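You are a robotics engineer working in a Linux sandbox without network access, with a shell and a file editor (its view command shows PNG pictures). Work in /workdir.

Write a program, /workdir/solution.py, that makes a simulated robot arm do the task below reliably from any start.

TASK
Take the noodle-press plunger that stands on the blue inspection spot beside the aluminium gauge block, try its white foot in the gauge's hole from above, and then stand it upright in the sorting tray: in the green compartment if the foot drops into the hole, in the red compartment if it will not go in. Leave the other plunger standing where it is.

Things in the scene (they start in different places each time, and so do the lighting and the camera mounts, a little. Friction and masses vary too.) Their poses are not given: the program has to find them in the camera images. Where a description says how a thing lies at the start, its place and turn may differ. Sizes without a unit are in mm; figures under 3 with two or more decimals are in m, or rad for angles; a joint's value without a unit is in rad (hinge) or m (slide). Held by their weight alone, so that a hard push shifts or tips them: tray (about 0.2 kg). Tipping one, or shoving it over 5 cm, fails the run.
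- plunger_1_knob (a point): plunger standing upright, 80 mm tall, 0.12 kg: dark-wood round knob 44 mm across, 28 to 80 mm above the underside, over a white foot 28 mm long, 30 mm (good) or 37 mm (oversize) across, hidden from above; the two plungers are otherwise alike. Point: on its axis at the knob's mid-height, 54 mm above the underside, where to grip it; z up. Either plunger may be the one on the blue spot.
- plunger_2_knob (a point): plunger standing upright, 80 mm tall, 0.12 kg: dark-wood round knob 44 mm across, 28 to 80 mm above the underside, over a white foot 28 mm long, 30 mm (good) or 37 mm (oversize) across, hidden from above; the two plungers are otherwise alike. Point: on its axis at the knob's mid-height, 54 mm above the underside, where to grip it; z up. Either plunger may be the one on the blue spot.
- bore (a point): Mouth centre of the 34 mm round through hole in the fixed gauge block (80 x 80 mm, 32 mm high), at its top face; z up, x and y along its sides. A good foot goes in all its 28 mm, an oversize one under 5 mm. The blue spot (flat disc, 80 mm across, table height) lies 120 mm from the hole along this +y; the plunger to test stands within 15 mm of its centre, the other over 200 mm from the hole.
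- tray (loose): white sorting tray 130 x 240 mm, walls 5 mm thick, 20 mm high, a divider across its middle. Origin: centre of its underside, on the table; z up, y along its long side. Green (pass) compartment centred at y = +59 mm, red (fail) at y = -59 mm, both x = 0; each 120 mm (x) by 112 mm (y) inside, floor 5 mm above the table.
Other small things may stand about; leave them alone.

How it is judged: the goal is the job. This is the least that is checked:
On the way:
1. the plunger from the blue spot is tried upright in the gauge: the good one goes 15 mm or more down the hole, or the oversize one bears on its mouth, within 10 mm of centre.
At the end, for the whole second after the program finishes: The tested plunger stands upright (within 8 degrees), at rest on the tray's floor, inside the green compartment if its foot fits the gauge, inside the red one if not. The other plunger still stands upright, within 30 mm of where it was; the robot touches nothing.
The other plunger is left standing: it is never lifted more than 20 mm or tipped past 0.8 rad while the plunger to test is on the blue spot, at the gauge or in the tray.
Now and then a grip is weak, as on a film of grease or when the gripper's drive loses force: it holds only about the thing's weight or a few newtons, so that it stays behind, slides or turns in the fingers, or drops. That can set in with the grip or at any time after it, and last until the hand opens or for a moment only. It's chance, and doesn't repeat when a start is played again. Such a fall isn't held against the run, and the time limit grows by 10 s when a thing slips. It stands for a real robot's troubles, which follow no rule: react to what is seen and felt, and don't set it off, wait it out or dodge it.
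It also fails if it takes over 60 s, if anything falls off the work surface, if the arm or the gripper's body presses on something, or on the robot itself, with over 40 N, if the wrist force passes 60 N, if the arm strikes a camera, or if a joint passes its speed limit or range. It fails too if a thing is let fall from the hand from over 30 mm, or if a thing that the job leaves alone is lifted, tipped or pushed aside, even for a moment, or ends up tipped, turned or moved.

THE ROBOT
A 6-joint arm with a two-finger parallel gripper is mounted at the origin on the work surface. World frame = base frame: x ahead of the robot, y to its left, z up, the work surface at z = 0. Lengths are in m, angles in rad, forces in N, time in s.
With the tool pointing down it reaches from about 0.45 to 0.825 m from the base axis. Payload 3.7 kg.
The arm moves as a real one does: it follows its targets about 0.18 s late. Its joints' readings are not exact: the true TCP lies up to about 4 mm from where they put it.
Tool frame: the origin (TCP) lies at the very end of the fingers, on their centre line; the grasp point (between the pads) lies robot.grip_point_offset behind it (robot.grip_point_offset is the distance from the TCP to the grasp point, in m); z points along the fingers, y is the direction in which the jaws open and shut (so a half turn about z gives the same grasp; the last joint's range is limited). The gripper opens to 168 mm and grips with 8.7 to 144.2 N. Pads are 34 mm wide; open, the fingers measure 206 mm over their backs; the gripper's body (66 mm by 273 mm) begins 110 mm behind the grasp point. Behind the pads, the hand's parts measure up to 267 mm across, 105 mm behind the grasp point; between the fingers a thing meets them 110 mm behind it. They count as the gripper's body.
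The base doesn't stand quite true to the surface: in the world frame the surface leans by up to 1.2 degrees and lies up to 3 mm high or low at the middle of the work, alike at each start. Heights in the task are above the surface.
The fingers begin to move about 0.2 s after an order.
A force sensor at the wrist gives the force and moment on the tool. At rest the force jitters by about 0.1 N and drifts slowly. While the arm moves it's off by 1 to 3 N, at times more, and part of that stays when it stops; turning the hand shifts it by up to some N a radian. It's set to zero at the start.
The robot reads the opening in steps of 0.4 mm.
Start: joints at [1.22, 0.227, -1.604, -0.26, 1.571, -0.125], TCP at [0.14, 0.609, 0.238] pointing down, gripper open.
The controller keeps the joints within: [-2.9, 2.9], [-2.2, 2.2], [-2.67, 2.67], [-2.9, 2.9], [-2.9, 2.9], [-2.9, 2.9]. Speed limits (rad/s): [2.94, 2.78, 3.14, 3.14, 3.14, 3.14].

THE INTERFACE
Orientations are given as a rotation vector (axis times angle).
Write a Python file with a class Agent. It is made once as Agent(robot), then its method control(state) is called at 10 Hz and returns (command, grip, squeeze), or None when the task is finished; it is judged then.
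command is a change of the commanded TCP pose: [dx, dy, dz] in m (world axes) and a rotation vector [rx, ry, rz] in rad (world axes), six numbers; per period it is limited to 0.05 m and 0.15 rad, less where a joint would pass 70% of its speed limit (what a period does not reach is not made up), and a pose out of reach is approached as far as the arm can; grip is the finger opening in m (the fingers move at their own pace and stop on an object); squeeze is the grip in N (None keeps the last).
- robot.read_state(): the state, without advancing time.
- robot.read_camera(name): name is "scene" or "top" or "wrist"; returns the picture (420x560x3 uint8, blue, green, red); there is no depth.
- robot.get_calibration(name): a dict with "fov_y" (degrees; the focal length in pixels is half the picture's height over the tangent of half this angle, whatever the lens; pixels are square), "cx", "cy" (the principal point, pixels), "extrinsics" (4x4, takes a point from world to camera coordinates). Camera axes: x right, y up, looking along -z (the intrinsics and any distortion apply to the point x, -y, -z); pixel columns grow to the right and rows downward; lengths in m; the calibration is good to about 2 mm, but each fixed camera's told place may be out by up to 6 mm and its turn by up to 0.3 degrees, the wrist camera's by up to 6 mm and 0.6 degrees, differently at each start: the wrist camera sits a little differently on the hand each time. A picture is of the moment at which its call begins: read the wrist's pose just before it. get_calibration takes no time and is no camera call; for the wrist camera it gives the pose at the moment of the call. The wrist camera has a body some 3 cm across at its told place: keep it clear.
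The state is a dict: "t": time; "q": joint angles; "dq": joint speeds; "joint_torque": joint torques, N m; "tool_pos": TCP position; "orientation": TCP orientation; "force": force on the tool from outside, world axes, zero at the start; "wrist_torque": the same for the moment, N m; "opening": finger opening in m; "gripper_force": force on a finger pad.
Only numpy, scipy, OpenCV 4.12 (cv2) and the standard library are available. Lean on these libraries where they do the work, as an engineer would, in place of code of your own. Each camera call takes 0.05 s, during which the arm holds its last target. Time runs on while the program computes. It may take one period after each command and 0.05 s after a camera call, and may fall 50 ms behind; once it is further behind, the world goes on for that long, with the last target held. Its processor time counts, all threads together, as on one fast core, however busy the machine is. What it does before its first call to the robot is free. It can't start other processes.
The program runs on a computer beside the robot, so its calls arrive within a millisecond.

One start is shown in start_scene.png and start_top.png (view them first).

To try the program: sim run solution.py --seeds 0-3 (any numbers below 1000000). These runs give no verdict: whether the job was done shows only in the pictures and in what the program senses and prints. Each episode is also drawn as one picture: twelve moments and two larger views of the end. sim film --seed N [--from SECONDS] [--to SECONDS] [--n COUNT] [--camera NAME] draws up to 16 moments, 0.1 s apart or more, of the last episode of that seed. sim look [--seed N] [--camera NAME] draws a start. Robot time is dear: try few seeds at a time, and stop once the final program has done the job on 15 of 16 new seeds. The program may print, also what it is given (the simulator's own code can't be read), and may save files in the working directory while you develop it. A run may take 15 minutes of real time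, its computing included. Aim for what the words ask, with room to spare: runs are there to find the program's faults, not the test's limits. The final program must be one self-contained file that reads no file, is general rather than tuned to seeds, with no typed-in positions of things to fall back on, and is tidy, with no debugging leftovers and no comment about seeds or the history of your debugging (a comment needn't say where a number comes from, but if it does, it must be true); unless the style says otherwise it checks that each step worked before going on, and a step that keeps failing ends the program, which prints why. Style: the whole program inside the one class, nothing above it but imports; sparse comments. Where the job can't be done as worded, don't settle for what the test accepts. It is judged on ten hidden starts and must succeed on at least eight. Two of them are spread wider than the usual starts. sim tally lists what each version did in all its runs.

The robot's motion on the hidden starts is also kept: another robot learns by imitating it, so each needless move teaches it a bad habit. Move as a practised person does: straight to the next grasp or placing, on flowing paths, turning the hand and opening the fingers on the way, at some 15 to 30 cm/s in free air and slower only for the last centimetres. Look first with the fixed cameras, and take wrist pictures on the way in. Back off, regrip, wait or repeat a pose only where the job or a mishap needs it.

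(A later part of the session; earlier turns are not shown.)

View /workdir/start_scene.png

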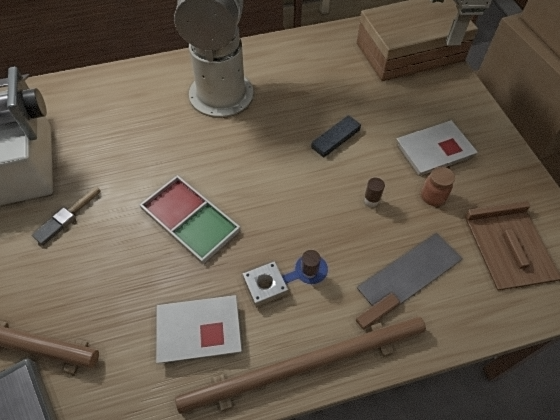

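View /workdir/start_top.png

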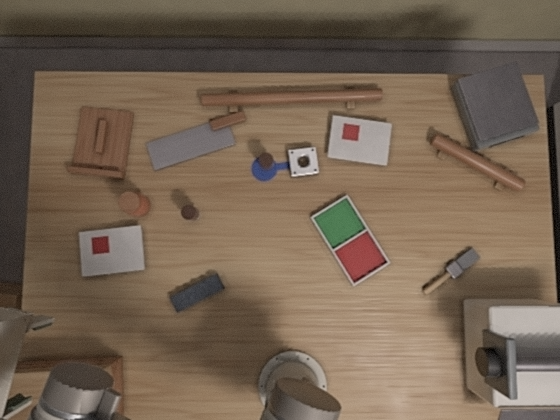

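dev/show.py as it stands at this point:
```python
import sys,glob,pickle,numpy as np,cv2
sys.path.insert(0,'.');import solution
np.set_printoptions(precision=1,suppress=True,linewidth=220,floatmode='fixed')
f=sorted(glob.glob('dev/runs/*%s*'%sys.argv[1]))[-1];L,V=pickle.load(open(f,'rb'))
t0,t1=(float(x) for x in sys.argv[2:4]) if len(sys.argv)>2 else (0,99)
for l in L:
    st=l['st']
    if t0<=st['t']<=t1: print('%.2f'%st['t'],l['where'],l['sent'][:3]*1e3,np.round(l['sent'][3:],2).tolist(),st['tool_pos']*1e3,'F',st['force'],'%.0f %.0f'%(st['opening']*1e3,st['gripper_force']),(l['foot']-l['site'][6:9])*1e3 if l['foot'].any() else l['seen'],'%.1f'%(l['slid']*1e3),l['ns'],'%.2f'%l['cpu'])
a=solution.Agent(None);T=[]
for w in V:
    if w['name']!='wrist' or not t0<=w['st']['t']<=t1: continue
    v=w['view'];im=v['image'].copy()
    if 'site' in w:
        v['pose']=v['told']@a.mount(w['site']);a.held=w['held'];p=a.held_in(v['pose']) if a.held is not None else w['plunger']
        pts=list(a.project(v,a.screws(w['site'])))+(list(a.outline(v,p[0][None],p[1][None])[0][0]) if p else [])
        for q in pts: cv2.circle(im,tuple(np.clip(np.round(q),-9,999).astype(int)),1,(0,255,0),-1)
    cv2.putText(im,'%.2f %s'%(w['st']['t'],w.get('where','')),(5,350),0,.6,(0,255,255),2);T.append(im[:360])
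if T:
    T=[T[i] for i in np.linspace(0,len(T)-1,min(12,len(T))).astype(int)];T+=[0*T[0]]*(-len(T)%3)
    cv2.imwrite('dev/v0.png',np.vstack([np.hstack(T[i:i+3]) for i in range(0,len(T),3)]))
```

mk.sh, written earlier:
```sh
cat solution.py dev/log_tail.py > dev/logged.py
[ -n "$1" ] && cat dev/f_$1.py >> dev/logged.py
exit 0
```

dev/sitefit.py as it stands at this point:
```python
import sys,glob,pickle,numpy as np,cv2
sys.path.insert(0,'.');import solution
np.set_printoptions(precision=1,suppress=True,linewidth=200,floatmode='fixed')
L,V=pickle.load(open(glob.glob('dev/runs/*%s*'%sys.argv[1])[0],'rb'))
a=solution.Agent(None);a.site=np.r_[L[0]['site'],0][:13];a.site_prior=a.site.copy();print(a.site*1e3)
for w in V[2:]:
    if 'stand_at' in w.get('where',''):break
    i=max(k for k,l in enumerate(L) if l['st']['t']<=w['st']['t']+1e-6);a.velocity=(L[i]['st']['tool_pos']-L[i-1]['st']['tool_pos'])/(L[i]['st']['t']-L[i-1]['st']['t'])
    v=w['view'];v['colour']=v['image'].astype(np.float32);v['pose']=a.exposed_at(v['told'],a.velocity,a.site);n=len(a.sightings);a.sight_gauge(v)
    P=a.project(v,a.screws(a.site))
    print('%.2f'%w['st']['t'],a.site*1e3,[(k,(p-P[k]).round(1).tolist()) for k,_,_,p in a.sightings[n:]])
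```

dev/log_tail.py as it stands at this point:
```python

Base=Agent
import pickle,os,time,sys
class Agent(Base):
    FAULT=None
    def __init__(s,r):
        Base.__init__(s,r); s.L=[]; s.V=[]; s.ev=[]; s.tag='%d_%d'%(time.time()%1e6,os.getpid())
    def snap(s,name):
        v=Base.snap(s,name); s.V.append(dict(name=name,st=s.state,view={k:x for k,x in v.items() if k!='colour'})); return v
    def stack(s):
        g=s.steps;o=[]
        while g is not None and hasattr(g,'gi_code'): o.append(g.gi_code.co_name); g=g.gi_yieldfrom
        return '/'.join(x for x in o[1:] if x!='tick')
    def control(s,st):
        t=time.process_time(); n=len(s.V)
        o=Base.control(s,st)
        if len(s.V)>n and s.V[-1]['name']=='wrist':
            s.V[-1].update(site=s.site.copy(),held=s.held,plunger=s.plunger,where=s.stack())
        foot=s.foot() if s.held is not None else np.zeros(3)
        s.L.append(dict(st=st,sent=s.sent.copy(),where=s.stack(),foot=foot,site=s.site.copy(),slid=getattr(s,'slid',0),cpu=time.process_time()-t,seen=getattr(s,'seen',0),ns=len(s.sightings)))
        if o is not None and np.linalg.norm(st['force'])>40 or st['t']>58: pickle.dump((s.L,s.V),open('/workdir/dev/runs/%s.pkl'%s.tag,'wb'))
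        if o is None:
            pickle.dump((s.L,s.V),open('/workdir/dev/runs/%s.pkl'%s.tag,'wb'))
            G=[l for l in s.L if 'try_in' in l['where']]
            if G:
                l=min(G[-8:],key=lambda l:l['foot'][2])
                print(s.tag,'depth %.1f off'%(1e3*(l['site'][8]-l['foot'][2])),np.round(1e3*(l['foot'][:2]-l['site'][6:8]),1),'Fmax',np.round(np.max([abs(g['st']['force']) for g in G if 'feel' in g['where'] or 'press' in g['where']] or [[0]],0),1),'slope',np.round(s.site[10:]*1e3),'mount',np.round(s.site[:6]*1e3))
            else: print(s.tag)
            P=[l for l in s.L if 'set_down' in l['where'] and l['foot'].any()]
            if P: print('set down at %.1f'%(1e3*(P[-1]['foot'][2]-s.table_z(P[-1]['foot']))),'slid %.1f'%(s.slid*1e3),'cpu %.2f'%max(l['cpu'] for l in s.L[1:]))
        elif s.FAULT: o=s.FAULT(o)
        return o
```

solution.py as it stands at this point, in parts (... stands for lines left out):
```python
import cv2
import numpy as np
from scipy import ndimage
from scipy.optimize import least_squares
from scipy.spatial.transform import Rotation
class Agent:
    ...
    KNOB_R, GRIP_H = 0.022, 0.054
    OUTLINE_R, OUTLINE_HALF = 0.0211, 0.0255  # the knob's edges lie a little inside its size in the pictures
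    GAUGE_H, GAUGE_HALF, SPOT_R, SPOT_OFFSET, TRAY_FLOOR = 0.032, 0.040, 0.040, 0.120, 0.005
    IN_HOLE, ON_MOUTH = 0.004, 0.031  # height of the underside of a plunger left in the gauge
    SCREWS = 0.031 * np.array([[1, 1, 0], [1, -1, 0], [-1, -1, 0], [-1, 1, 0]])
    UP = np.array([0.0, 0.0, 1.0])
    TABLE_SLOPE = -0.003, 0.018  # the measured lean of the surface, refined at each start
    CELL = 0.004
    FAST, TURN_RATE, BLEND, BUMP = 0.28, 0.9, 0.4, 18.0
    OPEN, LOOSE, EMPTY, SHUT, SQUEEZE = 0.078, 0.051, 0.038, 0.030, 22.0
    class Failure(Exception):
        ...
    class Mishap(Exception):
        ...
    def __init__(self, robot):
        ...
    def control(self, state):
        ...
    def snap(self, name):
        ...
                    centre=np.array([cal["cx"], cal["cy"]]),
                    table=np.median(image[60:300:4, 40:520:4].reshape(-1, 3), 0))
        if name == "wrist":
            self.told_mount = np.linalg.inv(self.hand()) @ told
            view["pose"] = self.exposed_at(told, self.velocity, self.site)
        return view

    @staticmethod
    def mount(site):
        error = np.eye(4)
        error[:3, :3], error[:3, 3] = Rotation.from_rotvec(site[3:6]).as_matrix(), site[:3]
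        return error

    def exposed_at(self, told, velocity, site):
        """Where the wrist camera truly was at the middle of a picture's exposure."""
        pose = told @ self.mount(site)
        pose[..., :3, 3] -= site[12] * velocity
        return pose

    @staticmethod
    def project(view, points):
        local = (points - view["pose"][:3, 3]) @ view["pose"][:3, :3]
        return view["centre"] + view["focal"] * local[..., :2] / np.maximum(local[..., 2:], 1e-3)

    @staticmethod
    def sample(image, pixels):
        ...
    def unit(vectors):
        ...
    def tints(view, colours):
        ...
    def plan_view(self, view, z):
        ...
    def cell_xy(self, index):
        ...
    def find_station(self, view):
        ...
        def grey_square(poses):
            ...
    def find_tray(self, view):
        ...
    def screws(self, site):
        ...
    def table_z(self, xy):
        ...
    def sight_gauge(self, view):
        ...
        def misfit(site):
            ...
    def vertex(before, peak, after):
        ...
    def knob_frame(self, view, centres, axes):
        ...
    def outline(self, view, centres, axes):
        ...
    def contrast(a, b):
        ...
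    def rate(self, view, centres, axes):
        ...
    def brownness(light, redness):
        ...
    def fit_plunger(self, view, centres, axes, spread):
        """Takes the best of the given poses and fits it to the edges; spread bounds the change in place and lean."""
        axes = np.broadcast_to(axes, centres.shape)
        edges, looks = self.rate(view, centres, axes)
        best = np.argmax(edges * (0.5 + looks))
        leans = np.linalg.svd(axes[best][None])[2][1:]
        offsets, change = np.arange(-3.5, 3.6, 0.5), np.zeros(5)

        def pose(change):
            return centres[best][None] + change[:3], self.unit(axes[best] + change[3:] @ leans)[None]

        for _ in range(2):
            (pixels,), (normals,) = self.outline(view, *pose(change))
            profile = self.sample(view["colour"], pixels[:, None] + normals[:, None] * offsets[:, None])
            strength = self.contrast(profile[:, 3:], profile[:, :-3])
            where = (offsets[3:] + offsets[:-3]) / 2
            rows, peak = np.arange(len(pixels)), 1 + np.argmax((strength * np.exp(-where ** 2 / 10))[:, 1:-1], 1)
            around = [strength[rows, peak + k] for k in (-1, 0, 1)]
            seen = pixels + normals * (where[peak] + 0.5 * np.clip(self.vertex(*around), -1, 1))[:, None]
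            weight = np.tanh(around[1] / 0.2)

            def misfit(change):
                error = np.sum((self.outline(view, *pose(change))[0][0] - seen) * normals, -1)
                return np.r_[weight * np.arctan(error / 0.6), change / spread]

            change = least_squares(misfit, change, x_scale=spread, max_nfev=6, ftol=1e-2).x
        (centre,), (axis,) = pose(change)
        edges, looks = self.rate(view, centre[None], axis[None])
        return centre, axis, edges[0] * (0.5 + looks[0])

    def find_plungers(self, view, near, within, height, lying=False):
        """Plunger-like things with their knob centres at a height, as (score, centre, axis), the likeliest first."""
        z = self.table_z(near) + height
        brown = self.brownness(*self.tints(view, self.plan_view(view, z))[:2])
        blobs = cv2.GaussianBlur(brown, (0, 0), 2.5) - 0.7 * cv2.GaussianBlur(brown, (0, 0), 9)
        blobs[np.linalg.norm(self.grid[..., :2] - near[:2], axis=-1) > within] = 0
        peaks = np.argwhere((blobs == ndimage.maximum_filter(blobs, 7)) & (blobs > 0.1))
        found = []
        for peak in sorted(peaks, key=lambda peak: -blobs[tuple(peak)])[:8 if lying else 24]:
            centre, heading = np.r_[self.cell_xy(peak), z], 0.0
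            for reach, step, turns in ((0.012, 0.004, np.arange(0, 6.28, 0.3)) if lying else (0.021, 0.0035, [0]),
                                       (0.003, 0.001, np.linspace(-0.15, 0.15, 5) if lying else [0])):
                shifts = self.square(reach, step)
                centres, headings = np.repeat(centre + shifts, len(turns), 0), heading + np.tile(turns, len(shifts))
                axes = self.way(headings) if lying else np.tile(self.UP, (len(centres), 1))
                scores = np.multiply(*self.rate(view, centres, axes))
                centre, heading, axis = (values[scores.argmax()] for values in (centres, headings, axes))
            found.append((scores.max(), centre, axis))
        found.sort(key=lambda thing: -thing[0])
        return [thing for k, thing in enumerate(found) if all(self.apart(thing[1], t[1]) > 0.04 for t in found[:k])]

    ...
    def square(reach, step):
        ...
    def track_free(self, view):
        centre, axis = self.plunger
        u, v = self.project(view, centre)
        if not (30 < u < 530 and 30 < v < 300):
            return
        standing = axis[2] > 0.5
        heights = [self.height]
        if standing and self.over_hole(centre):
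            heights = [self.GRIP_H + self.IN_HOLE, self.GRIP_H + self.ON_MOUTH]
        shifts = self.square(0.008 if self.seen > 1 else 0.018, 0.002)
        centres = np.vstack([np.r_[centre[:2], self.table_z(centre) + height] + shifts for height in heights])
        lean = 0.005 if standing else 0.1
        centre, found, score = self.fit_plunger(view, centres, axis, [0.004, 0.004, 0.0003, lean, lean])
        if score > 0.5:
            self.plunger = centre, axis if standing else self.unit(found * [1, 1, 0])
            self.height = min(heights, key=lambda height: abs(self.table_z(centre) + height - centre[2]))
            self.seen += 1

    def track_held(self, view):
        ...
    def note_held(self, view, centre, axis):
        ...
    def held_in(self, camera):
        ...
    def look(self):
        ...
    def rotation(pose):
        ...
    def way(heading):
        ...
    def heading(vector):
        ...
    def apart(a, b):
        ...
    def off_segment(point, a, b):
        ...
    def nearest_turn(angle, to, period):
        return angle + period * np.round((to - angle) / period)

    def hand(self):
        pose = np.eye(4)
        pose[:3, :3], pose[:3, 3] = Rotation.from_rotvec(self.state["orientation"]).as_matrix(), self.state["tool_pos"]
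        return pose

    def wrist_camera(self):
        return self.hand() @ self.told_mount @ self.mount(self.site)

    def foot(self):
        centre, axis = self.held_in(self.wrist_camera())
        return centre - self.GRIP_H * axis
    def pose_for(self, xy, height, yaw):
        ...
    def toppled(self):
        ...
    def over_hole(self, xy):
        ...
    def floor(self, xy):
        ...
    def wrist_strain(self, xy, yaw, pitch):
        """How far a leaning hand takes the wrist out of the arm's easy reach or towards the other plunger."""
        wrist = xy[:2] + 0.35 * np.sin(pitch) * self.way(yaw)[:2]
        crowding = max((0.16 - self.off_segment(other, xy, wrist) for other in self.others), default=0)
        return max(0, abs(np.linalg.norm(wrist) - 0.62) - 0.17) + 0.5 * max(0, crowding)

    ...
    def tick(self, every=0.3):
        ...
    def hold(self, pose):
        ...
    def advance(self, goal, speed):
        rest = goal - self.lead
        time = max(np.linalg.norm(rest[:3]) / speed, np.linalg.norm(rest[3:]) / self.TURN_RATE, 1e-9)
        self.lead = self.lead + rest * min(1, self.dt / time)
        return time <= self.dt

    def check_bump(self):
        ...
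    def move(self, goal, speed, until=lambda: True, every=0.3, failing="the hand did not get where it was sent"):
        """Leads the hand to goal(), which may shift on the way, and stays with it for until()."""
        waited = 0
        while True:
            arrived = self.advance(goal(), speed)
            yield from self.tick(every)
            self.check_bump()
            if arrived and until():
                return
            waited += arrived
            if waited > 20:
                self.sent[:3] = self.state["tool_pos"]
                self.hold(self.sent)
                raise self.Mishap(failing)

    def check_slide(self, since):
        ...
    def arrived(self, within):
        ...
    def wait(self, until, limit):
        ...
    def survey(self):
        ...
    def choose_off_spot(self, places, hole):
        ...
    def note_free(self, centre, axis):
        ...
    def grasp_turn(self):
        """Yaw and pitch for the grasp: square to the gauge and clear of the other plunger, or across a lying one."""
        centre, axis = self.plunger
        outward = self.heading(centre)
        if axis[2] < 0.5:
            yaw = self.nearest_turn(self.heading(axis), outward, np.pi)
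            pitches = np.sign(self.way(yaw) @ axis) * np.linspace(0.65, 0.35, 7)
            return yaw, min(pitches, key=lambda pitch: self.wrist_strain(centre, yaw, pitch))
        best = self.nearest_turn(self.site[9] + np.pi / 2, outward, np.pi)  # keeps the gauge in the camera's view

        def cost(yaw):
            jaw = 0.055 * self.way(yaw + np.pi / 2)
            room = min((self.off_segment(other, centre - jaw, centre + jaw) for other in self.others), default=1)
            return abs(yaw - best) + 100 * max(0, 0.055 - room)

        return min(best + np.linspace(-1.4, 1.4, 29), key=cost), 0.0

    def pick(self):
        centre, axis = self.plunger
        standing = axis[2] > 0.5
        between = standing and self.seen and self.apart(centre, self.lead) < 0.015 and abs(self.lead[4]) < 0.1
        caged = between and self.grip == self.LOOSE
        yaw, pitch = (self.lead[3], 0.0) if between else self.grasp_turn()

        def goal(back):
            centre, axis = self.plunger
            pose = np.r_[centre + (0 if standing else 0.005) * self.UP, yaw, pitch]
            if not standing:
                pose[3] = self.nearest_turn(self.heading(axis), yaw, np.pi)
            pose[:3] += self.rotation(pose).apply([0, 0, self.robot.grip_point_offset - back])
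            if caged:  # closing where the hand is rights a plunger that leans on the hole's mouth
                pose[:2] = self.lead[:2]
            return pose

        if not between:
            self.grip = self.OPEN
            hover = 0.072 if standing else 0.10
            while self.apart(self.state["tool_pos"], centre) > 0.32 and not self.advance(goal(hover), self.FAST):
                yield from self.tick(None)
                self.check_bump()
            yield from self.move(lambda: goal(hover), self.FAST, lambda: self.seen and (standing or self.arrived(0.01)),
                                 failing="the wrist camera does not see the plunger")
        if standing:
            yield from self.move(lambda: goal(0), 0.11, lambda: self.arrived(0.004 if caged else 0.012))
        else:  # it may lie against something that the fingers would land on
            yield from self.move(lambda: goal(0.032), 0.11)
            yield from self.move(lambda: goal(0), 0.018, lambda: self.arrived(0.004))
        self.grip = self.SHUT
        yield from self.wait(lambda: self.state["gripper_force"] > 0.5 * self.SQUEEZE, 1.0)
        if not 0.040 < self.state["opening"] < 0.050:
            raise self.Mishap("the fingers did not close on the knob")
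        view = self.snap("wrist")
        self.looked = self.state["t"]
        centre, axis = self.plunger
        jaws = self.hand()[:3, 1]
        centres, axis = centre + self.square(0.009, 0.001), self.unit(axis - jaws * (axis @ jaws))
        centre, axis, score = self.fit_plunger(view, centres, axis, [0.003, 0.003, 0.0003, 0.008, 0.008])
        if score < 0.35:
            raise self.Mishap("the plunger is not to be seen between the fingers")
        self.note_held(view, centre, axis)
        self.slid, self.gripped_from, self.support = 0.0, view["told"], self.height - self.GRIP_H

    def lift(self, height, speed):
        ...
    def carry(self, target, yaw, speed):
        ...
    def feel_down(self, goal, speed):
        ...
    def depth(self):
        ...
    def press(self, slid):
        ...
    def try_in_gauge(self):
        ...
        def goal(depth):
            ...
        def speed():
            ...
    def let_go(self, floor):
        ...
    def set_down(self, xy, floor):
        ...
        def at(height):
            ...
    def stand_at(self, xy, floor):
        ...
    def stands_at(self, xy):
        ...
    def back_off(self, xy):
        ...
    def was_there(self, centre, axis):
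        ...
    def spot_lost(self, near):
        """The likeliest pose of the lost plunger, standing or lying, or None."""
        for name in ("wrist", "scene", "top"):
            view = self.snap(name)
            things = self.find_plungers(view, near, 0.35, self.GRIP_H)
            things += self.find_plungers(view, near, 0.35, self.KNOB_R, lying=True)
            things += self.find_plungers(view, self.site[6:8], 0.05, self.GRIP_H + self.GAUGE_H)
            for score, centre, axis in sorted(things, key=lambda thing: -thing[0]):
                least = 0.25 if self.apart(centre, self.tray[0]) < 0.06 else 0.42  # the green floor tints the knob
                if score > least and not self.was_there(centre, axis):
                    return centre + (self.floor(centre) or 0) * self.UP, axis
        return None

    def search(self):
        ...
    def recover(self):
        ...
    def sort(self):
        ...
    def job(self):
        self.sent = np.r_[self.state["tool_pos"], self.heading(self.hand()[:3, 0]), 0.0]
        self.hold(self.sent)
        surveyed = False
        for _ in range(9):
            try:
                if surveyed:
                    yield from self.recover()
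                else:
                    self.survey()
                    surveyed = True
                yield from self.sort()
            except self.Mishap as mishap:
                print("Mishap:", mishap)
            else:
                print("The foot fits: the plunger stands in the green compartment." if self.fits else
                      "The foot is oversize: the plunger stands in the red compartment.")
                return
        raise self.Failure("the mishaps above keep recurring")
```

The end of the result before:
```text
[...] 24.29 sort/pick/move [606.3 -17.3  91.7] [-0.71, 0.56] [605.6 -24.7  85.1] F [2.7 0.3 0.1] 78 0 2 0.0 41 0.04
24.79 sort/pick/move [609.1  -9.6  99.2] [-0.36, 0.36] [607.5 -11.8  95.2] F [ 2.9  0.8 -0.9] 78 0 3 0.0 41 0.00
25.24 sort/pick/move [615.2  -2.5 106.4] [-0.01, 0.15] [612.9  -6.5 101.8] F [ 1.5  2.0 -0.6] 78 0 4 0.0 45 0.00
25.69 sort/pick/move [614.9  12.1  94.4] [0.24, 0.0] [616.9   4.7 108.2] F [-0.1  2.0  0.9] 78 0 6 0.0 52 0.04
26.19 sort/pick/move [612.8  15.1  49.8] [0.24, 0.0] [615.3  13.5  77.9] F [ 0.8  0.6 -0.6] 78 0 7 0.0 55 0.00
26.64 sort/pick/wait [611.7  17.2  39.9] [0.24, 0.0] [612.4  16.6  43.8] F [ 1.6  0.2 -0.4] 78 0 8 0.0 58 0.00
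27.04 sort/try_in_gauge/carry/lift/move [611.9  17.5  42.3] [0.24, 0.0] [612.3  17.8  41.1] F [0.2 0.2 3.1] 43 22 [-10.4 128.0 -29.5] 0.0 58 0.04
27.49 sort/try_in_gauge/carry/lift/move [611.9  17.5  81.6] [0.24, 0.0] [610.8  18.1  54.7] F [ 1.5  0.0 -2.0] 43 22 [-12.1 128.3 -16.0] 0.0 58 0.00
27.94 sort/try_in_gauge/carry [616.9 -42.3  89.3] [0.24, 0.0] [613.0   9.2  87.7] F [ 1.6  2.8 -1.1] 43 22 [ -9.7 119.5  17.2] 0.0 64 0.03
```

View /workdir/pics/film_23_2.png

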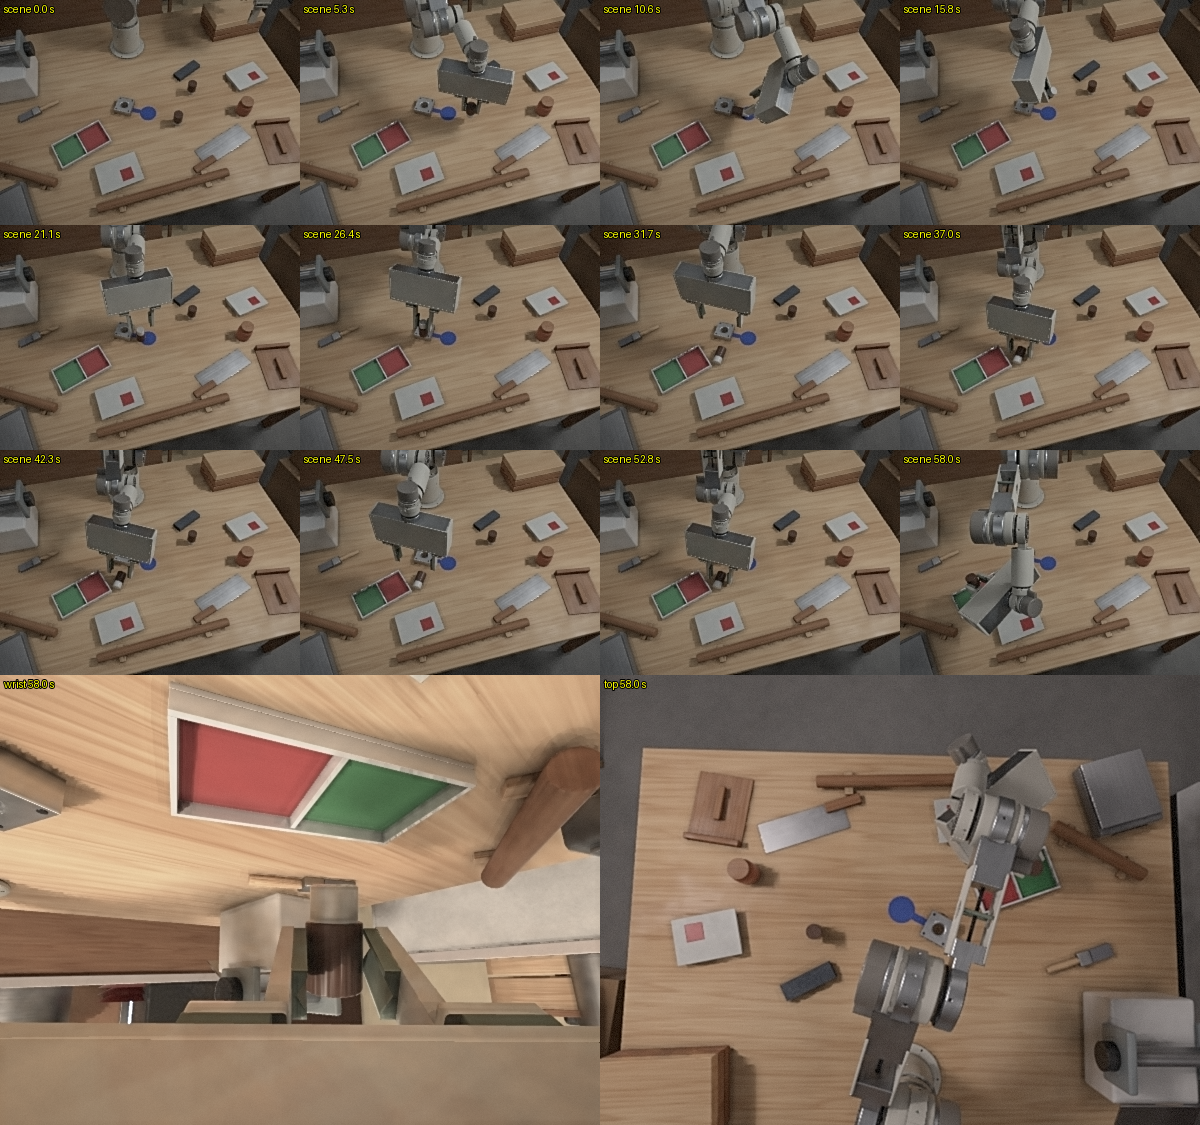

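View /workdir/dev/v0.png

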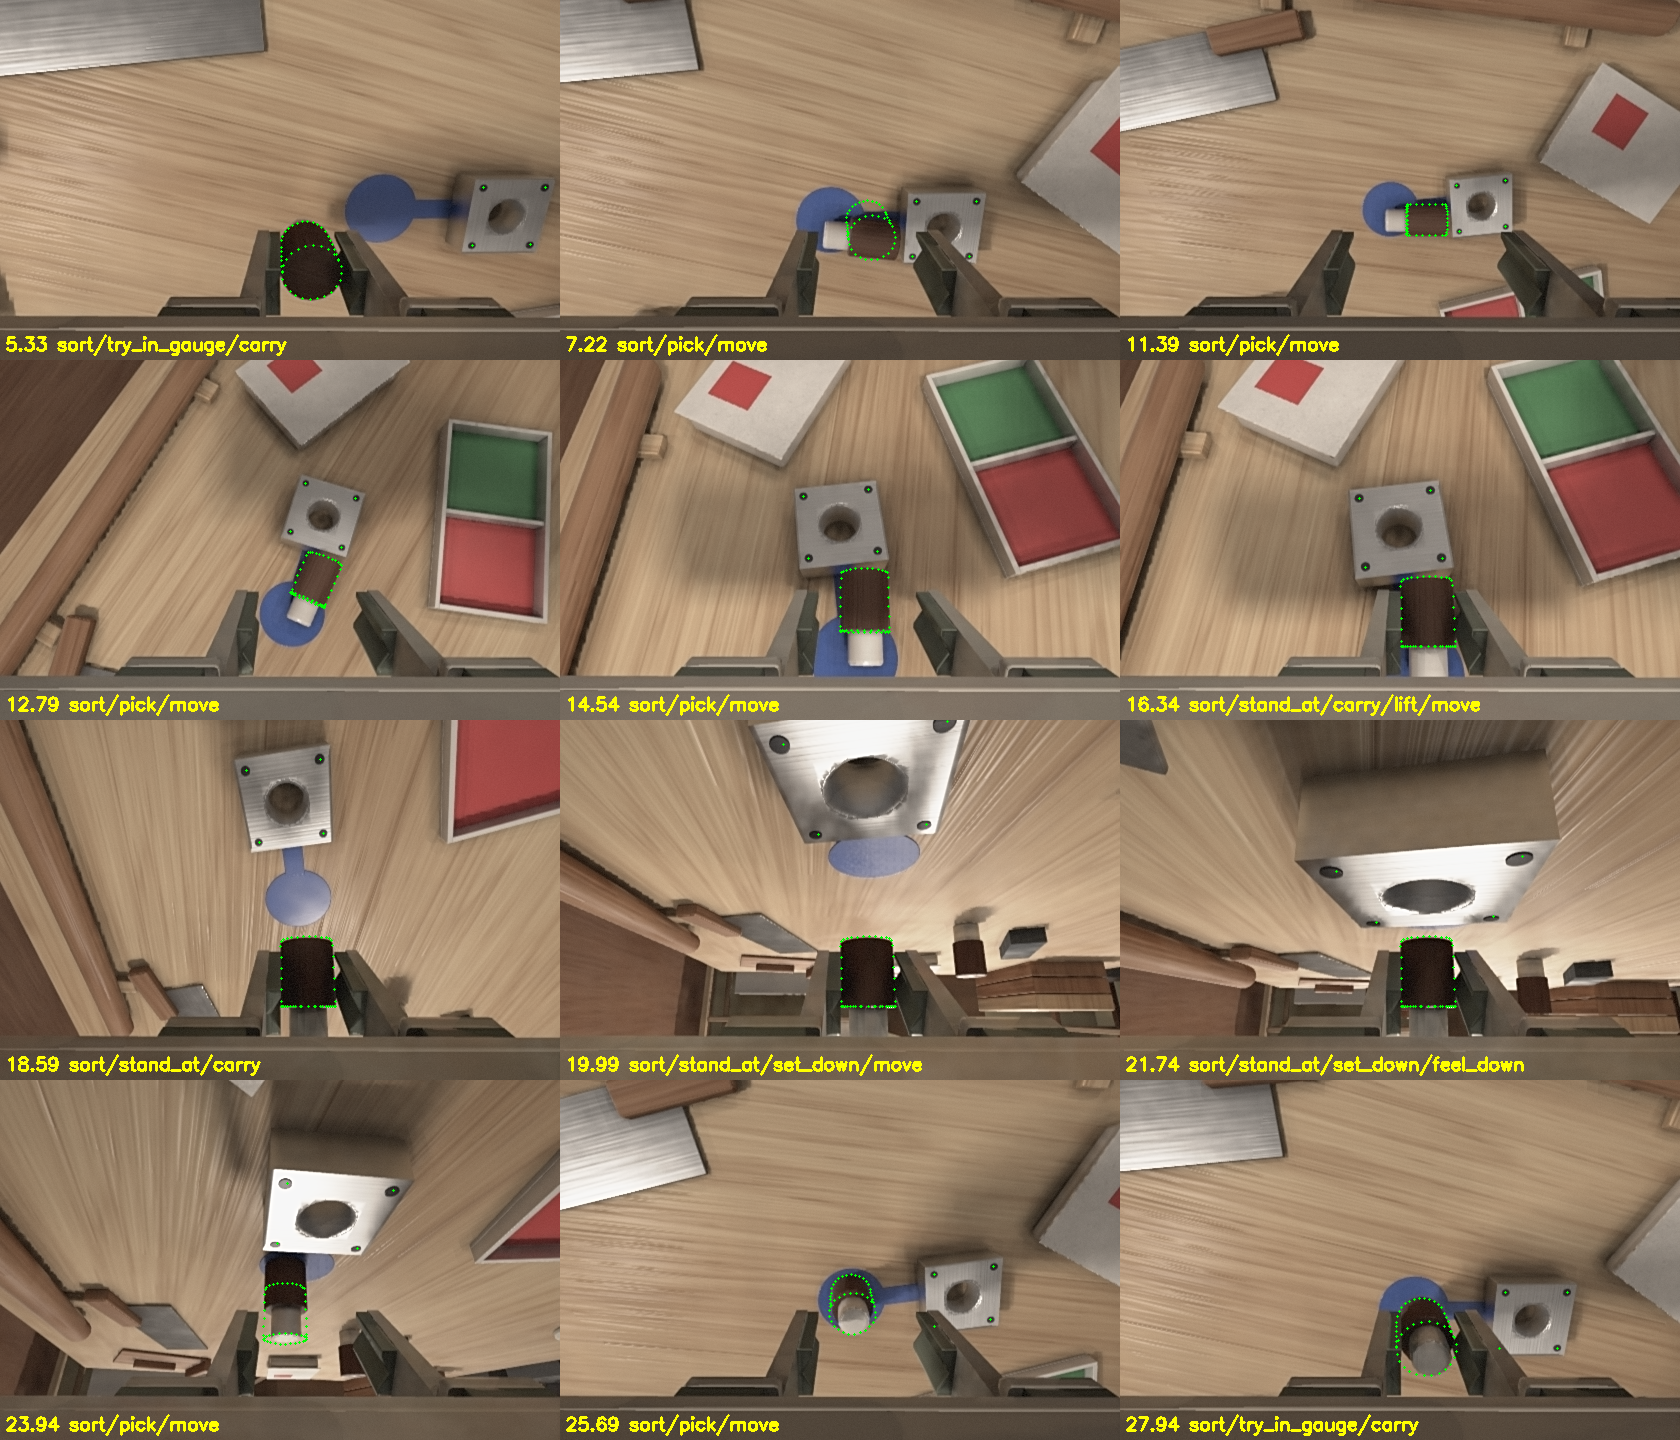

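```bash
cd /workdir; cat > dev/salv.py <<'E'
import pickle,numpy as np
u=pickle._Unpickler(open('dev/runs/216930_23319.pkl','rb'))
try:u.load()
except Exception as e:print(type(e))
M=[v for v in u.memo.values() if isinstance(v,dict)]
L=[v for v in M if 'cpu' in v];V=[v for v in M if 'view' in v and 'name' in v and 'st' in v]
pickle.dump((L,V),open('dev/runs/216930_23319.pkl','wb'));print(len(L),len(V))
np.set_printoptions(precision=2,suppress=True,linewidth=200)
for l in L[40::9]:print('%.1f'%l['st']['t'],l['where'][5:],l['sent']*[1e3,1e3,1e3,1,1],l['st']['tool_pos']*1e3,l['st']['q'],l['seen'])
E
python3 dev/salv.py; python3 dev/show.py 23319 6 30 >/dev/null
```

View /workdir/dev/v0.png

```text
<class 'EOFError'>
497 94
4.5 try_in_gauge/carry/lift/move [560.51 140.73  83.81  -0.48   0.  ] [559.48 141.01  55.67] [ 0.11  0.4  -2.03 -0.86  1.57  0.59] 5
5.6 try_in_gauge/carry [482.2   12.8   93.05  -0.48   0.  ] [512.46  60.4   95.07] [-0.03  0.15 -2.21 -0.79  1.57  0.45] 5
6.5 er/search/move [456.04 -29.81  95.05  -0.48   0.  ] [456.3  -28.68  92.9 ] [-0.23 -0.01 -2.4  -0.82  1.57  0.25] 0
7.5 er/search/wait [456.04 -29.81 180.    -0.48   0.  ] [457.07 -29.52 174.74] [-0.24 -0.21 -2.26 -0.48  1.57  0.24] 0
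9.0 pick/move [469.82 -10.1  146.85   0.14   0.26] [464.92 -18.75 162.2 ] [-0.2  -0.05 -2.06 -0.29  1.56 -0.07] 3
10.0 pick/move [486.56  16.7  102.98   1.     0.6 ] [481.84   8.41 115.81] [ 0.06  0.29 -1.76 -0.08  1.26 -0.63] 6
11.1 pick/move [471.12 -11.64  45.89   1.11   0.65] [479.55   2.43  68.6 ] [ 0.16  0.38 -1.88 -0.28  1.06 -0.83] 9
12.1 pick/move [465.44 -22.79  28.34   1.09   0.65] [467.18 -19.56  33.81] [ 0.13  0.42 -1.98 -0.43  1.05 -0.87] 12
13.2 pick/wait [462.78 -29.43  17.43   1.06   0.65] [462.84 -28.42  18.89] [ 0.11  0.45 -1.99 -0.46  1.05 -0.84] 14
14.1 stand_at/carry/lift/move [462.8  -29.43  79.71   1.06   0.65] [463.27 -28.89  45.44] [ 0.1   0.39 -1.97 -0.37  1.06 -0.84] 14
15.1 stand_at/carry [470.53  -8.2  125.41   1.13   0.07] [465.87 -18.26 113.46] [-0.    0.09 -2.12 -0.47  1.26 -1.06] 14
16.2 er/set_down/move [478.05  14.4  149.13   1.2   -0.35] [478.74  16.3  157.03] [-0.35 -0.16 -2.35 -0.62  1.9  -1.55] 14
17.2 er/set_down/feel_down [472.96  -0.74  85.7    1.2   -0.55] [472.81   0.73  91.22] [-0.52  0.04 -2.47 -0.85  2.09 -1.74] 14
18.3 er/set_down/feel_down [472.96  -0.74  73.5    1.2   -0.55] [473.03  -0.27  77.3 ] [-0.53  0.09 -2.49 -0.91  2.11 -1.76] 14
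19.3 er/wait [472.96  -0.74  71.31   1.2   -0.55] [472.94  -0.13  71.66] [-0.53  0.12 -2.49 -0.94  2.11 -1.76] 0
20.3 pick/move [471.64  -9.24  90.31   0.47  -0.31] [472.53  -7.01  84.24] [-0.42  0.14 -2.65 -1.39  1.92 -1.1 ] 3
21.4 pick/move [468.89 -16.97 109.37  -0.4   -0.03] [468.32 -15.24 105.53] [-0.2  -0.02 -2.47 -0.97  1.58 -0.02] 6
22.4 pick/wait [474.75 -19.58  41.1   -0.49   0.  ] [473.34 -17.75  48.69] [-0.2   0.19 -2.39 -1.01  1.57  0.29] 9
23.4 try_in_gauge/carry/lift/move [475.27 -20.15  82.65  -0.49   0.  ] [474.87 -19.58  56.48] [-0.21  0.17 -2.38 -0.97  1.57  0.29] 9
24.4 try_in_gauge/move [418.63 -86.12  80.5   -0.49  -0.06] [421.49 -81.46  88.56] [-0.37 -0.08 -2.5  -0.85  1.57  0.12] 9
25.5 try_in_gauge/press [428.56 -91.31  75.87  -0.49  -0.39] [470.25 -97.46  76.3 ] [-0.32  0.42 -2.67 -1.87  1.5   0.16] 9
26.5 stand_at/carry/lift/move [428.56 -91.31 113.95  -0.49  -0.39] [471.66 -96.99 116.99] [-0.32  0.17 -2.67 -1.62  1.5   0.17] 9
27.4 stand_at/carry/lift/move [428.56 -91.31 113.95  -0.49  -0.39] [471.67 -96.93 117.11] [-0.32  0.16 -2.67 -1.62  1.5   0.17] 9
28.4 er/set_down/feel_down [472.74 -98.29 100.92  -0.49  -0.34] [472.68 -97.57 109.67] [-0.32  0.17 -2.65 -1.57  1.5   0.16] 9
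29.4 er/set_down/feel_down [472.76 -98.31  88.18  -0.49  -0.34] [472.93 -98.43  91.56] [-0.33  0.24 -2.63 -1.6   1.51  0.16] 9
30.4 er/search/move [472.76 -98.31  99.76  -0.49  -0.34] [472.63 -98.33  87.19] [-0.33  0.26 -2.63 -1.62  1.51  0.16] 0
31.3 er/search/move [472.76 -98.31 180.    -0.49   0.  ] [475.4  -99.37 169.24] [-0.35 -0.13 -2.26 -0.62  1.55  0.14] 0
32.8 pick/move [ 508.72 -112.92  107.29   -0.51   -0.35] [ 501.01 -109.67  131.14] [-0.34  0.04 -2.42 -1.1   1.52  0.17] 2
33.9 pick/move [ 526.52 -122.93   45.     -0.52   -0.35] [ 518.44 -118.     69.24] [-0.33  0.4  -2.46 -1.58  1.51  0.18] 5
34.9 pick/move [ 533.68 -127.13   25.69   -0.52   -0.35] [ 530.51 -125.49   35.06] [-0.34  0.57 -2.41 -1.7   1.51  0.17] 8
36.0 pick/move [ 538.91 -130.12   12.89   -0.51   -0.35] [ 536.78 -129.24   18.6 ] [-0.34  0.65 -2.38 -1.74  1.51  0.16] 11
37.0 pick/move [ 539.07 -130.31   12.9    -0.5    -0.35] [ 537.61 -129.67   17.43] [-0.35  0.65 -2.38 -1.75  1.51  0.15] 14
38.0 er/search/move [ 537.61 -129.67   25.74   -0.5    -0.35] [ 537.59 -129.66   17.39] [-0.35  0.65 -2.38 -1.75  1.51  0.15] 17
39.0 er/search/move [ 537.61 -129.67  143.74   -0.5    -0.24] [ 537.27 -129.53  109.43] [-0.35  0.26 -2.38 -1.35  1.52  0.15] 17
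40.4 pick/move [ 531.46 -126.06  164.21   -0.51   -0.07] [ 537.71 -129.66  179.92] [-0.38  0.12 -1.88 -0.37  1.57  0.13] 1
41.4 pick/move [ 513.25 -115.52   90.08   -0.52   -0.35] [ 512.47 -114.83  109.52] [-0.33  0.19 -2.46 -1.35  1.51  0.18] 4
42.5 pick/move [ 531.27 -125.64   33.9    -0.52   -0.35] [ 531.88 -125.71   43.6 ] [-0.34  0.51 -2.4  -1.61  1.51  0.17] 7
43.5 pick/move [ 537.12 -129.26   16.29   -0.51   -0.35] [ 537.88 -129.41   25.01] [-0.34  0.6  -2.37 -1.66  1.51  0.16] 10
44.5 pick/move [ 538.74 -130.26   12.28   -0.51   -0.35] [ 541.18 -131.48   15.68] [-0.35  0.64 -2.35 -1.69  1.52  0.15] 13
45.6 pick/move [ 538.74 -130.28   12.27   -0.51   -0.35] [ 541.36 -131.58   15.6 ] [-0.35  0.64 -2.35 -1.69  1.52  0.15] 16
46.6 er/search/move [ 541.26 -131.55   75.47   -0.51   -0.35] [ 541.2  -131.74   37.84] [-0.35  0.54 -2.36 -1.6   1.52  0.15] 17
47.5 er/search/move [ 541.26 -131.55  178.1    -0.51   -0.01] [ 543.72 -132.34  159.57] [-0.37  0.11 -2.08 -0.69  1.55  0.14] 17
49.1 pick/move [ 510.71 -113.58  109.32   -0.52   -0.34] [ 525.43 -121.98  138.97] [-0.36  0.09 -2.21 -0.84  1.54  0.16] 2
50.1 pick/move [ 526.42 -123.07   49.34   -0.51   -0.35] [ 519.92 -119.24   74.51] [-0.34  0.34 -2.43 -1.44  1.51  0.17] 5
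51.2 pick/move [ 533.95 -127.39   26.25   -0.51   -0.35] [ 534.71 -127.67   33.9 ] [-0.35  0.54 -2.37 -1.59  1.52  0.15] 8
52.2 pick/move [ 538.62 -130.16   12.28   -0.51   -0.35] [ 540.21 -130.99   16.68] [-0.35  0.61 -2.34 -1.64  1.52  0.16] 11
53.3 pick/move [ 538.65 -130.24   12.23   -0.51   -0.35] [ 541.23 -131.64   15.41] [-0.35  0.62 -2.34 -1.64  1.52  0.16] 14
54.3 pick/wait [ 538.68 -130.26   12.24   -0.51   -0.35] [ 541.08 -131.49   15.23] [-0.35  0.62 -2.34 -1.64  1.52  0.16] 17
55.3 stand_at/carry/lift/move [ 538.72 -130.28   61.25   -0.51   -0.35] [ 540.87 -131.3    30.16] [-0.35  0.56 -2.35 -1.58  1.52  0.15] 17
56.3 stand_at/carry [ 549.48 -176.64  109.32   -0.2    -0.02] [ 545.84 -151.82  105.86] [-0.4   0.24 -2.16 -0.94  1.56 -0.04] 17
57.3 stand_at/carry [ 572.06 -274.02  129.41    0.44    0.67] [ 567.86 -250.22  129.16] [-0.37  0.75 -1.    0.29  1.23 -0.56] 17
```

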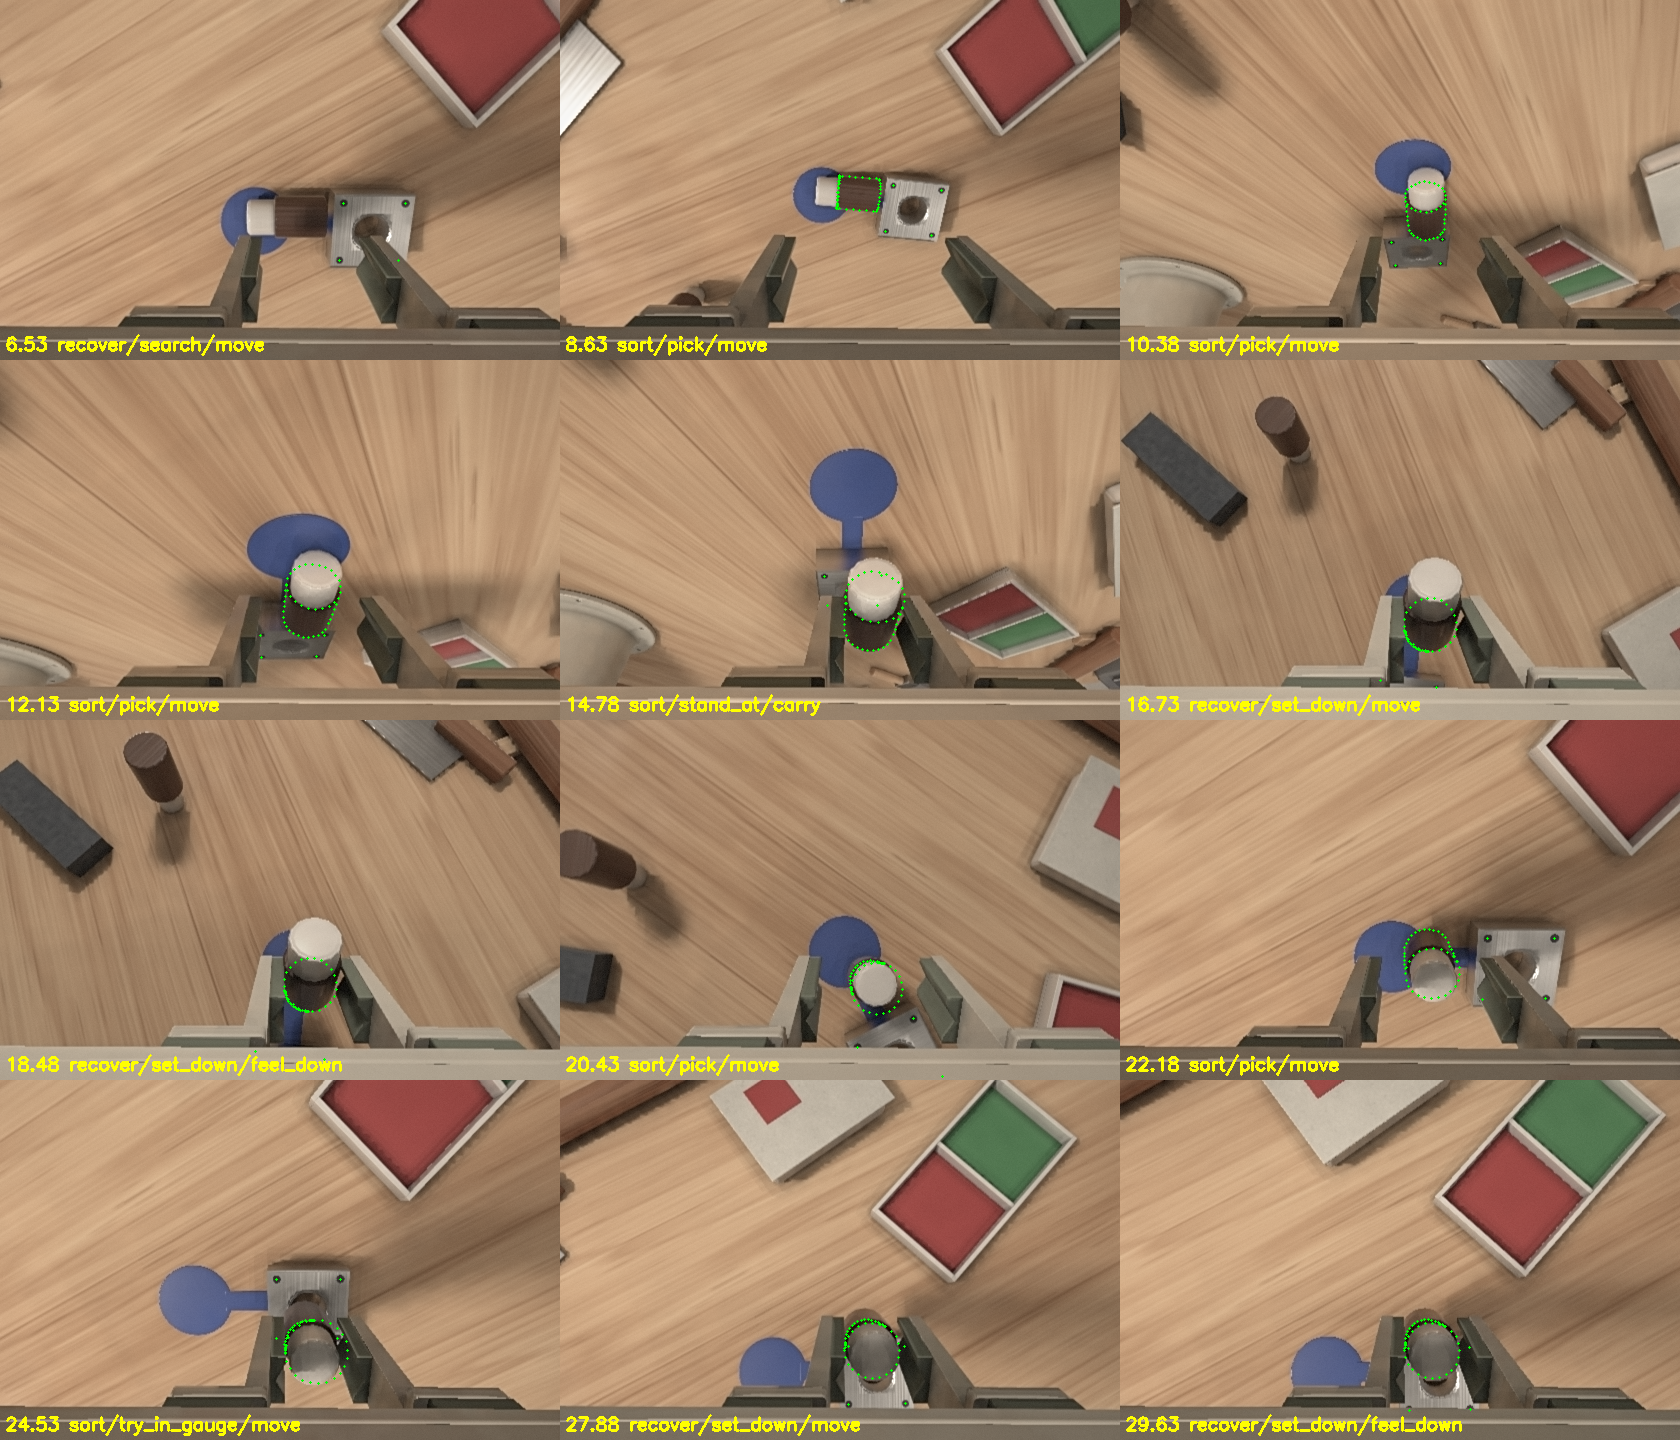

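```bash
cd /workdir; python3 - <<'E'
exec(open('dev/ed.py').read())
rep('''    @staticmethod
    def brownness(''','''    def stub(self, view, centre, axis):
        """How clearly a narrow pale foot sticks out of the knob's lower end."""
        _, (across,), _ = self.knob_frame(view, centre[None], axis[None])
        points = centre + np.outer([-0.036, -0.042, -0.048], axis) + np.array([0, -0.025, 0.025])[:, None, None] * across
        foot, left, right = self.sample(view["colour"], self.project(view, points))
        light, redness, _ = self.tints(view, foot)
        flanks = np.tanh(self.contrast(foot, left) / 0.2) * np.tanh(self.contrast(foot, right) / 0.2)
        return np.mean(flanks * np.clip(light + 0.8, 0, 1) * (abs(redness + 0.15) < 0.15))

    @staticmethod
    def brownness(''')
rep('''        edges, looks = self.rate(view, centre[None], axis[None])
        return centre, axis, edges[0] * (0.5 + looks[0])
''','''        return centre, axis, self.rate(view, centre[None], axis[None])[0][0]
''')
rep('''            found.append((scores.max(), centre, axis))
''','''            if lying:
                axis = max(axis, -axis, key=lambda way: self.stub(view, centre, way))
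            found.append((scores.max(), centre, axis))
''')
save()
E
cat > dev/lie.py <<'E'
import sys,glob,pickle,numpy as np
sys.path.insert(0,'.');import solution
np.set_printoptions(precision=2,suppress=True,linewidth=200)
a=solution.Agent(None)
for f in sorted(glob.glob('dev/runs/*')):
    L,V=pickle.load(open(f,'rb'));o=[];ly=[]
    for w in V:
        if 'site' not in w or w['held'] is not None or w['plunger'] is None or 'image' not in w['view']: continue
        v=w['view'];v['colour']=v['image'].astype(np.float32);v['pose']=v['told']@a.mount(w['site']);c,ax=w['plunger']
        u=a.project(v,c)
        if not(30<u[0]<530 and 30<u[1]<300):continue
        e=a.rate(v,c[None],ax)
        if ax[2]>.5:o.append('%d/%d'%(e[0][0]*100,e[1][0]*100))
        else: ly.append('%d(%d,%d)'%(e[0][0]*100,100*a.stub(v,c,ax),100*a.stub(v,c,-ax)))
    print(f[-9:-4],*o); ly and print('   lying',*ly)
L,V=pickle.load(open('dev/runs/216930_23319.pkl','rb'))
for l in L:
    if 35.5<l['st']['t']<37.6 and int(l['st']['t']*10)%3==0:print(l['st']['force'],l['st']['joint_torque'])
E
python3 dev/lie.py
```

```text
10878 64/98 68/93 65/67 71/52 75/79 75/83 64/55 65/47
12710 58/91 74/94 56/49 72/57 70/58 71/71 70/37
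12713
12720 88/98 82/70 75/70 71/85 68/94 74/70
12714 75/94 72/84 78/65 78/83 79/94 72/58 76/65
12921 90/72 87/75 75/92 84/97 85/100 85/90 83/83
17589 75/100 73/99 77/80 78/80 77/81 61/90 72/92
24986 75/94 71/84 76/65 77/88 77/96 78/78 79/75 79/83 79/94 66/43 80/44 76/68
27130 74/80 74/40 75/59 75/74 73/81 75/51
   lying 52(42,0) 54(38,1) 51(22,4) 55(0,11) 59(64,20) 62(38,19) 66(43,24) 71(49,24) 71(59,8) 66(71,10)
_3316 85/98 85/70 85/69 87/87 86/89 86/68 86/68 88/81 89/89 80/83 83/70
_6286 74/100 73/98 76/82 76/84 76/87 61/90 58/91 58/89 70/95
_9846 71/100 71/98 63/80 71/89 66/87 65/62 69/67 73/84 68/86 69/73 73/82
12182 74/93 74/62 78/59 76/68 79/82 67/61
12185 89/78 86/73 73/82 70/41 75/51 79/70 67/60 79/61
12187 53/96 27/77 60/68 71/71 70/86 72/48
12191 82/100 79/79 71/78 69/94 70/96 72/70
23316 81/97 75/95 85/70 85/70 85/89 42/70 50/63 42/60 37/58 40/100 62/53 47/34 33/43 42/89 52/98 52/98 66/100 71/90 71/91 65/91 67/62
   lying 80(41,94) 81(40,93) 81(20,90) 84(29,88) 84(25,95) 83(23,99) 77(34,99) 72(19,99) 70(13,99) 76(16,99) 81(15,99) 80(16,99) 81(14,99) 81(16,99) 82(18,99)
23319 69/100 64/51 73/62 79/85 81/90 67/12 71/72 70/88 70/71 66/61 69/68 61/54 67/61 65/61 58/70
   lying 69(17,93) 78(20,99) 76(19,99) 60(32,99) 57(20,99) 60(21,99) 55(0,99) 56(0,96) 57(0,96) 56(0,96) 62(0,97) 61(0,98) 62(0,98) 60(0,98) 58(0,99) 70(96,0) 68(96,0) 68(96,0) 60(97,0) 66(97,0) 63(97,0) 67(97,0) 71(95,0) 71(94,0) 68(93,0) 66(92,0) 67(91,0) 65(91,0) 63(92,0) 65(92,0) 65(92,0) 63(92,0) 64(92,0) 71(96,7) 73(96,7) 71(96,4) 70(96,0) 61(97,0)
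[-0.99 -0.4  -0.22] [ -3.73 -38.97  15.83 -10.47   0.06  -0.27]
[-1.25 -0.2  -0.14] [ -3.56 -40.88  15.45 -10.41   0.08  -0.28]
[-1.32 -0.08 -0.17] [ -3.95 -37.56  15.74 -10.45   0.03  -0.3 ]
[-1.51 -0.5  -0.02] [ -3.73 -37.71  15.83 -10.47   0.12  -0.23]
[-1.3  -0.34 -0.06] [ -3.75 -37.53  15.78 -10.3    0.11  -0.3 ]
[-1.15 -0.39  0.05] [ -3.51 -37.59  15.55  -9.99  -0.     0.06]
```

```bash
cd /workdir; python3 - <<'E'
exec(open('dev/ed.py').read())
rep('''        if score > 0.5:
''','''        if score > 0.52 if standing else score > 0.45 and self.stub(view, centre, axis) > self.stub(view, centre, -axis):
'''.replace('''        if score > 0.52 if standing else score > 0.45 and self.stub(view, centre, axis) > self.stub(view, centre, -axis):
''','''        reversed_ends = not standing and self.stub(view, centre, axis) < self.stub(view, centre, -axis)
        if score > (0.52 if standing else 0.45) and not reversed_ends:
'''))
rep("if score < 0.35:","if score < 0.4:")
rep('''                if score > least and not self.was_there(centre, axis):
''','''                whole = axis[2] > 0.5 or self.stub(view, centre, axis) > 0.15
                if score > least and whole and not self.was_there(centre, axis):
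''')
rep('''        """Takes the best of the given poses and fits it to the edges; spread bounds the change in place and lean."""''',
'''        """Fits the best of the given poses to the edges, within a spread of place and lean, and rates its outline."""''')
rep('''            if waited > 20:
                self.sent[:3] = self.state["tool_pos"]
                self.hold(self.sent)
                raise''','''            if arrived and waited in (8, 20) and not self.arrived(0.003):  # make up what the controller cut off
                self.sent = self.measured()
            if waited == 20:
                raise''')
rep('''    def wrist_camera(self):''','''    def measured(self):
        yaw, pitch, _ = Rotation.from_rotvec(self.state["orientation"]).as_euler("ZYX")
        return np.r_[self.state["tool_pos"], self.nearest_turn(yaw, self.heading(self.state["tool_pos"]), 2 * np.pi), pitch]

    def wrist_camera(self):'''.replace("        return np.r_[self.state[\"tool_pos\"], self.nearest_turn(yaw, self.heading(self.state[\"tool_pos\"]), 2 * np.pi), pitch]","        place = self.state[\"tool_pos\"]\n        return np.r_[place, self.nearest_turn(yaw, self.heading(place), 2 * np.pi), pitch]"))
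rep('''np.r_[self.state["tool_pos"], self.heading(self.hand()[:3, 0]), 0.0]''',"self.measured()")
rep("np.linalg.norm(rest[3:]) / self.TURN_RATE","np.hypot(rest[3], 1.4 * rest[4]) / self.TURN_RATE")
rep('''            yaw = self.nearest_turn(self.heading(axis), outward, np.pi)
''','''            yaw = self.nearest_turn(self.heading(axis), outward, 2 * np.pi)  # this way the camera ends up on top
            if abs(yaw - outward) > 2.2:
                yaw = self.nearest_turn(yaw, outward, np.pi)
''')
rep("abs(np.linalg.norm(wrist) - 0.62) - 0.17","abs(np.linalg.norm(wrist) - 0.645) - 0.145")
rep('''            hover = 0.072 if standing else 0.10
''','''            hover, speed = (0.072, self.FAST) if standing else (0.10, 0.15)
''')
rep("not self.advance(goal(hover), self.FAST)","not self.advance(goal(hover), speed)")
rep("lambda: goal(hover), self.FAST,","lambda: goal(hover), speed,")
save()
t=open('dev/log_tail.py').read()
t=t.replace("pickle.dump((s.L,s.V)","pickle.dump((s.L,s.V[:2]+s.V[2:][::1+len(s.V)//80]+s.V[-1:])")
open('dev/log_tail.py','w').write(t)
E
awk 'length>120' solution.py; sh dev/mk.sh drop3; sim run dev/logged.py --seeds 2 & sim run dev/logged.py --seeds 37; wait
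```

```text
        points = centre + np.outer([-0.036, -0.042, -0.048], axis) + np.array([0, -0.025, 0.025])[:, None, None] * across
seed 2: ran (33.42 s, 0.53 s of it while the program computed)
  peaks (forces smoothed over 0.04 s; joint_speed as a share of its limit): {'wrist_N': 27.67, 'joint_speed': 0.53}
  printed:
    No plunger stands on the blue spot: taking the one nearest the gauge, 145 mm from the spot's centre.
    Mishap: the plunger left the fingers
    The foot is oversize: the plunger stands in the red compartment.
    217195_7143 depth -0.2 off [ 3.7 -0.4] Fmax [ 6.7  1.7 23.3] slope [-0. 19.  4.] mount [ 1. -2. -3.  5. -6.  2.]
    set down at 5.3 slid 0.0 cpu 0.43
seed 2 drawn, picture: /workdir/pics/film_24_2.png
1 run
seed 37: ran (39.88 s, 0.53 s of it while the program computed)
  peaks (forces smoothed over 0.04 s; joint_speed as a share of its limit): {'wrist_N': 21.45, 'joint_speed': 0.51}
  printed:
    No plunger stands on the blue spot: taking the one nearest the gauge, 160 mm from the spot's centre.
    Mishap: the plunger stayed behind
    Mishap: the plunger left the fingers
    Mishap: the plunger stayed behind
    Mishap: the plunger left the fingers
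    Mishap: the plunger is sliding out of the fingers
    Mishap: the plunger left the fingers
    The foot fits: the plunger stands in the green compartment.
    217195_7144 depth 20.3 off [0.8 0.5] Fmax [1.7 1.7 2.4] slope [-3. 20.  0.] mount [ 3. -1. -4. -4. -3.  3.]
    set down at 6.9 slid 0.0 cpu 0.50
seed 37 drawn, picture: /workdir/pics/film_25_37.png
1 run
```

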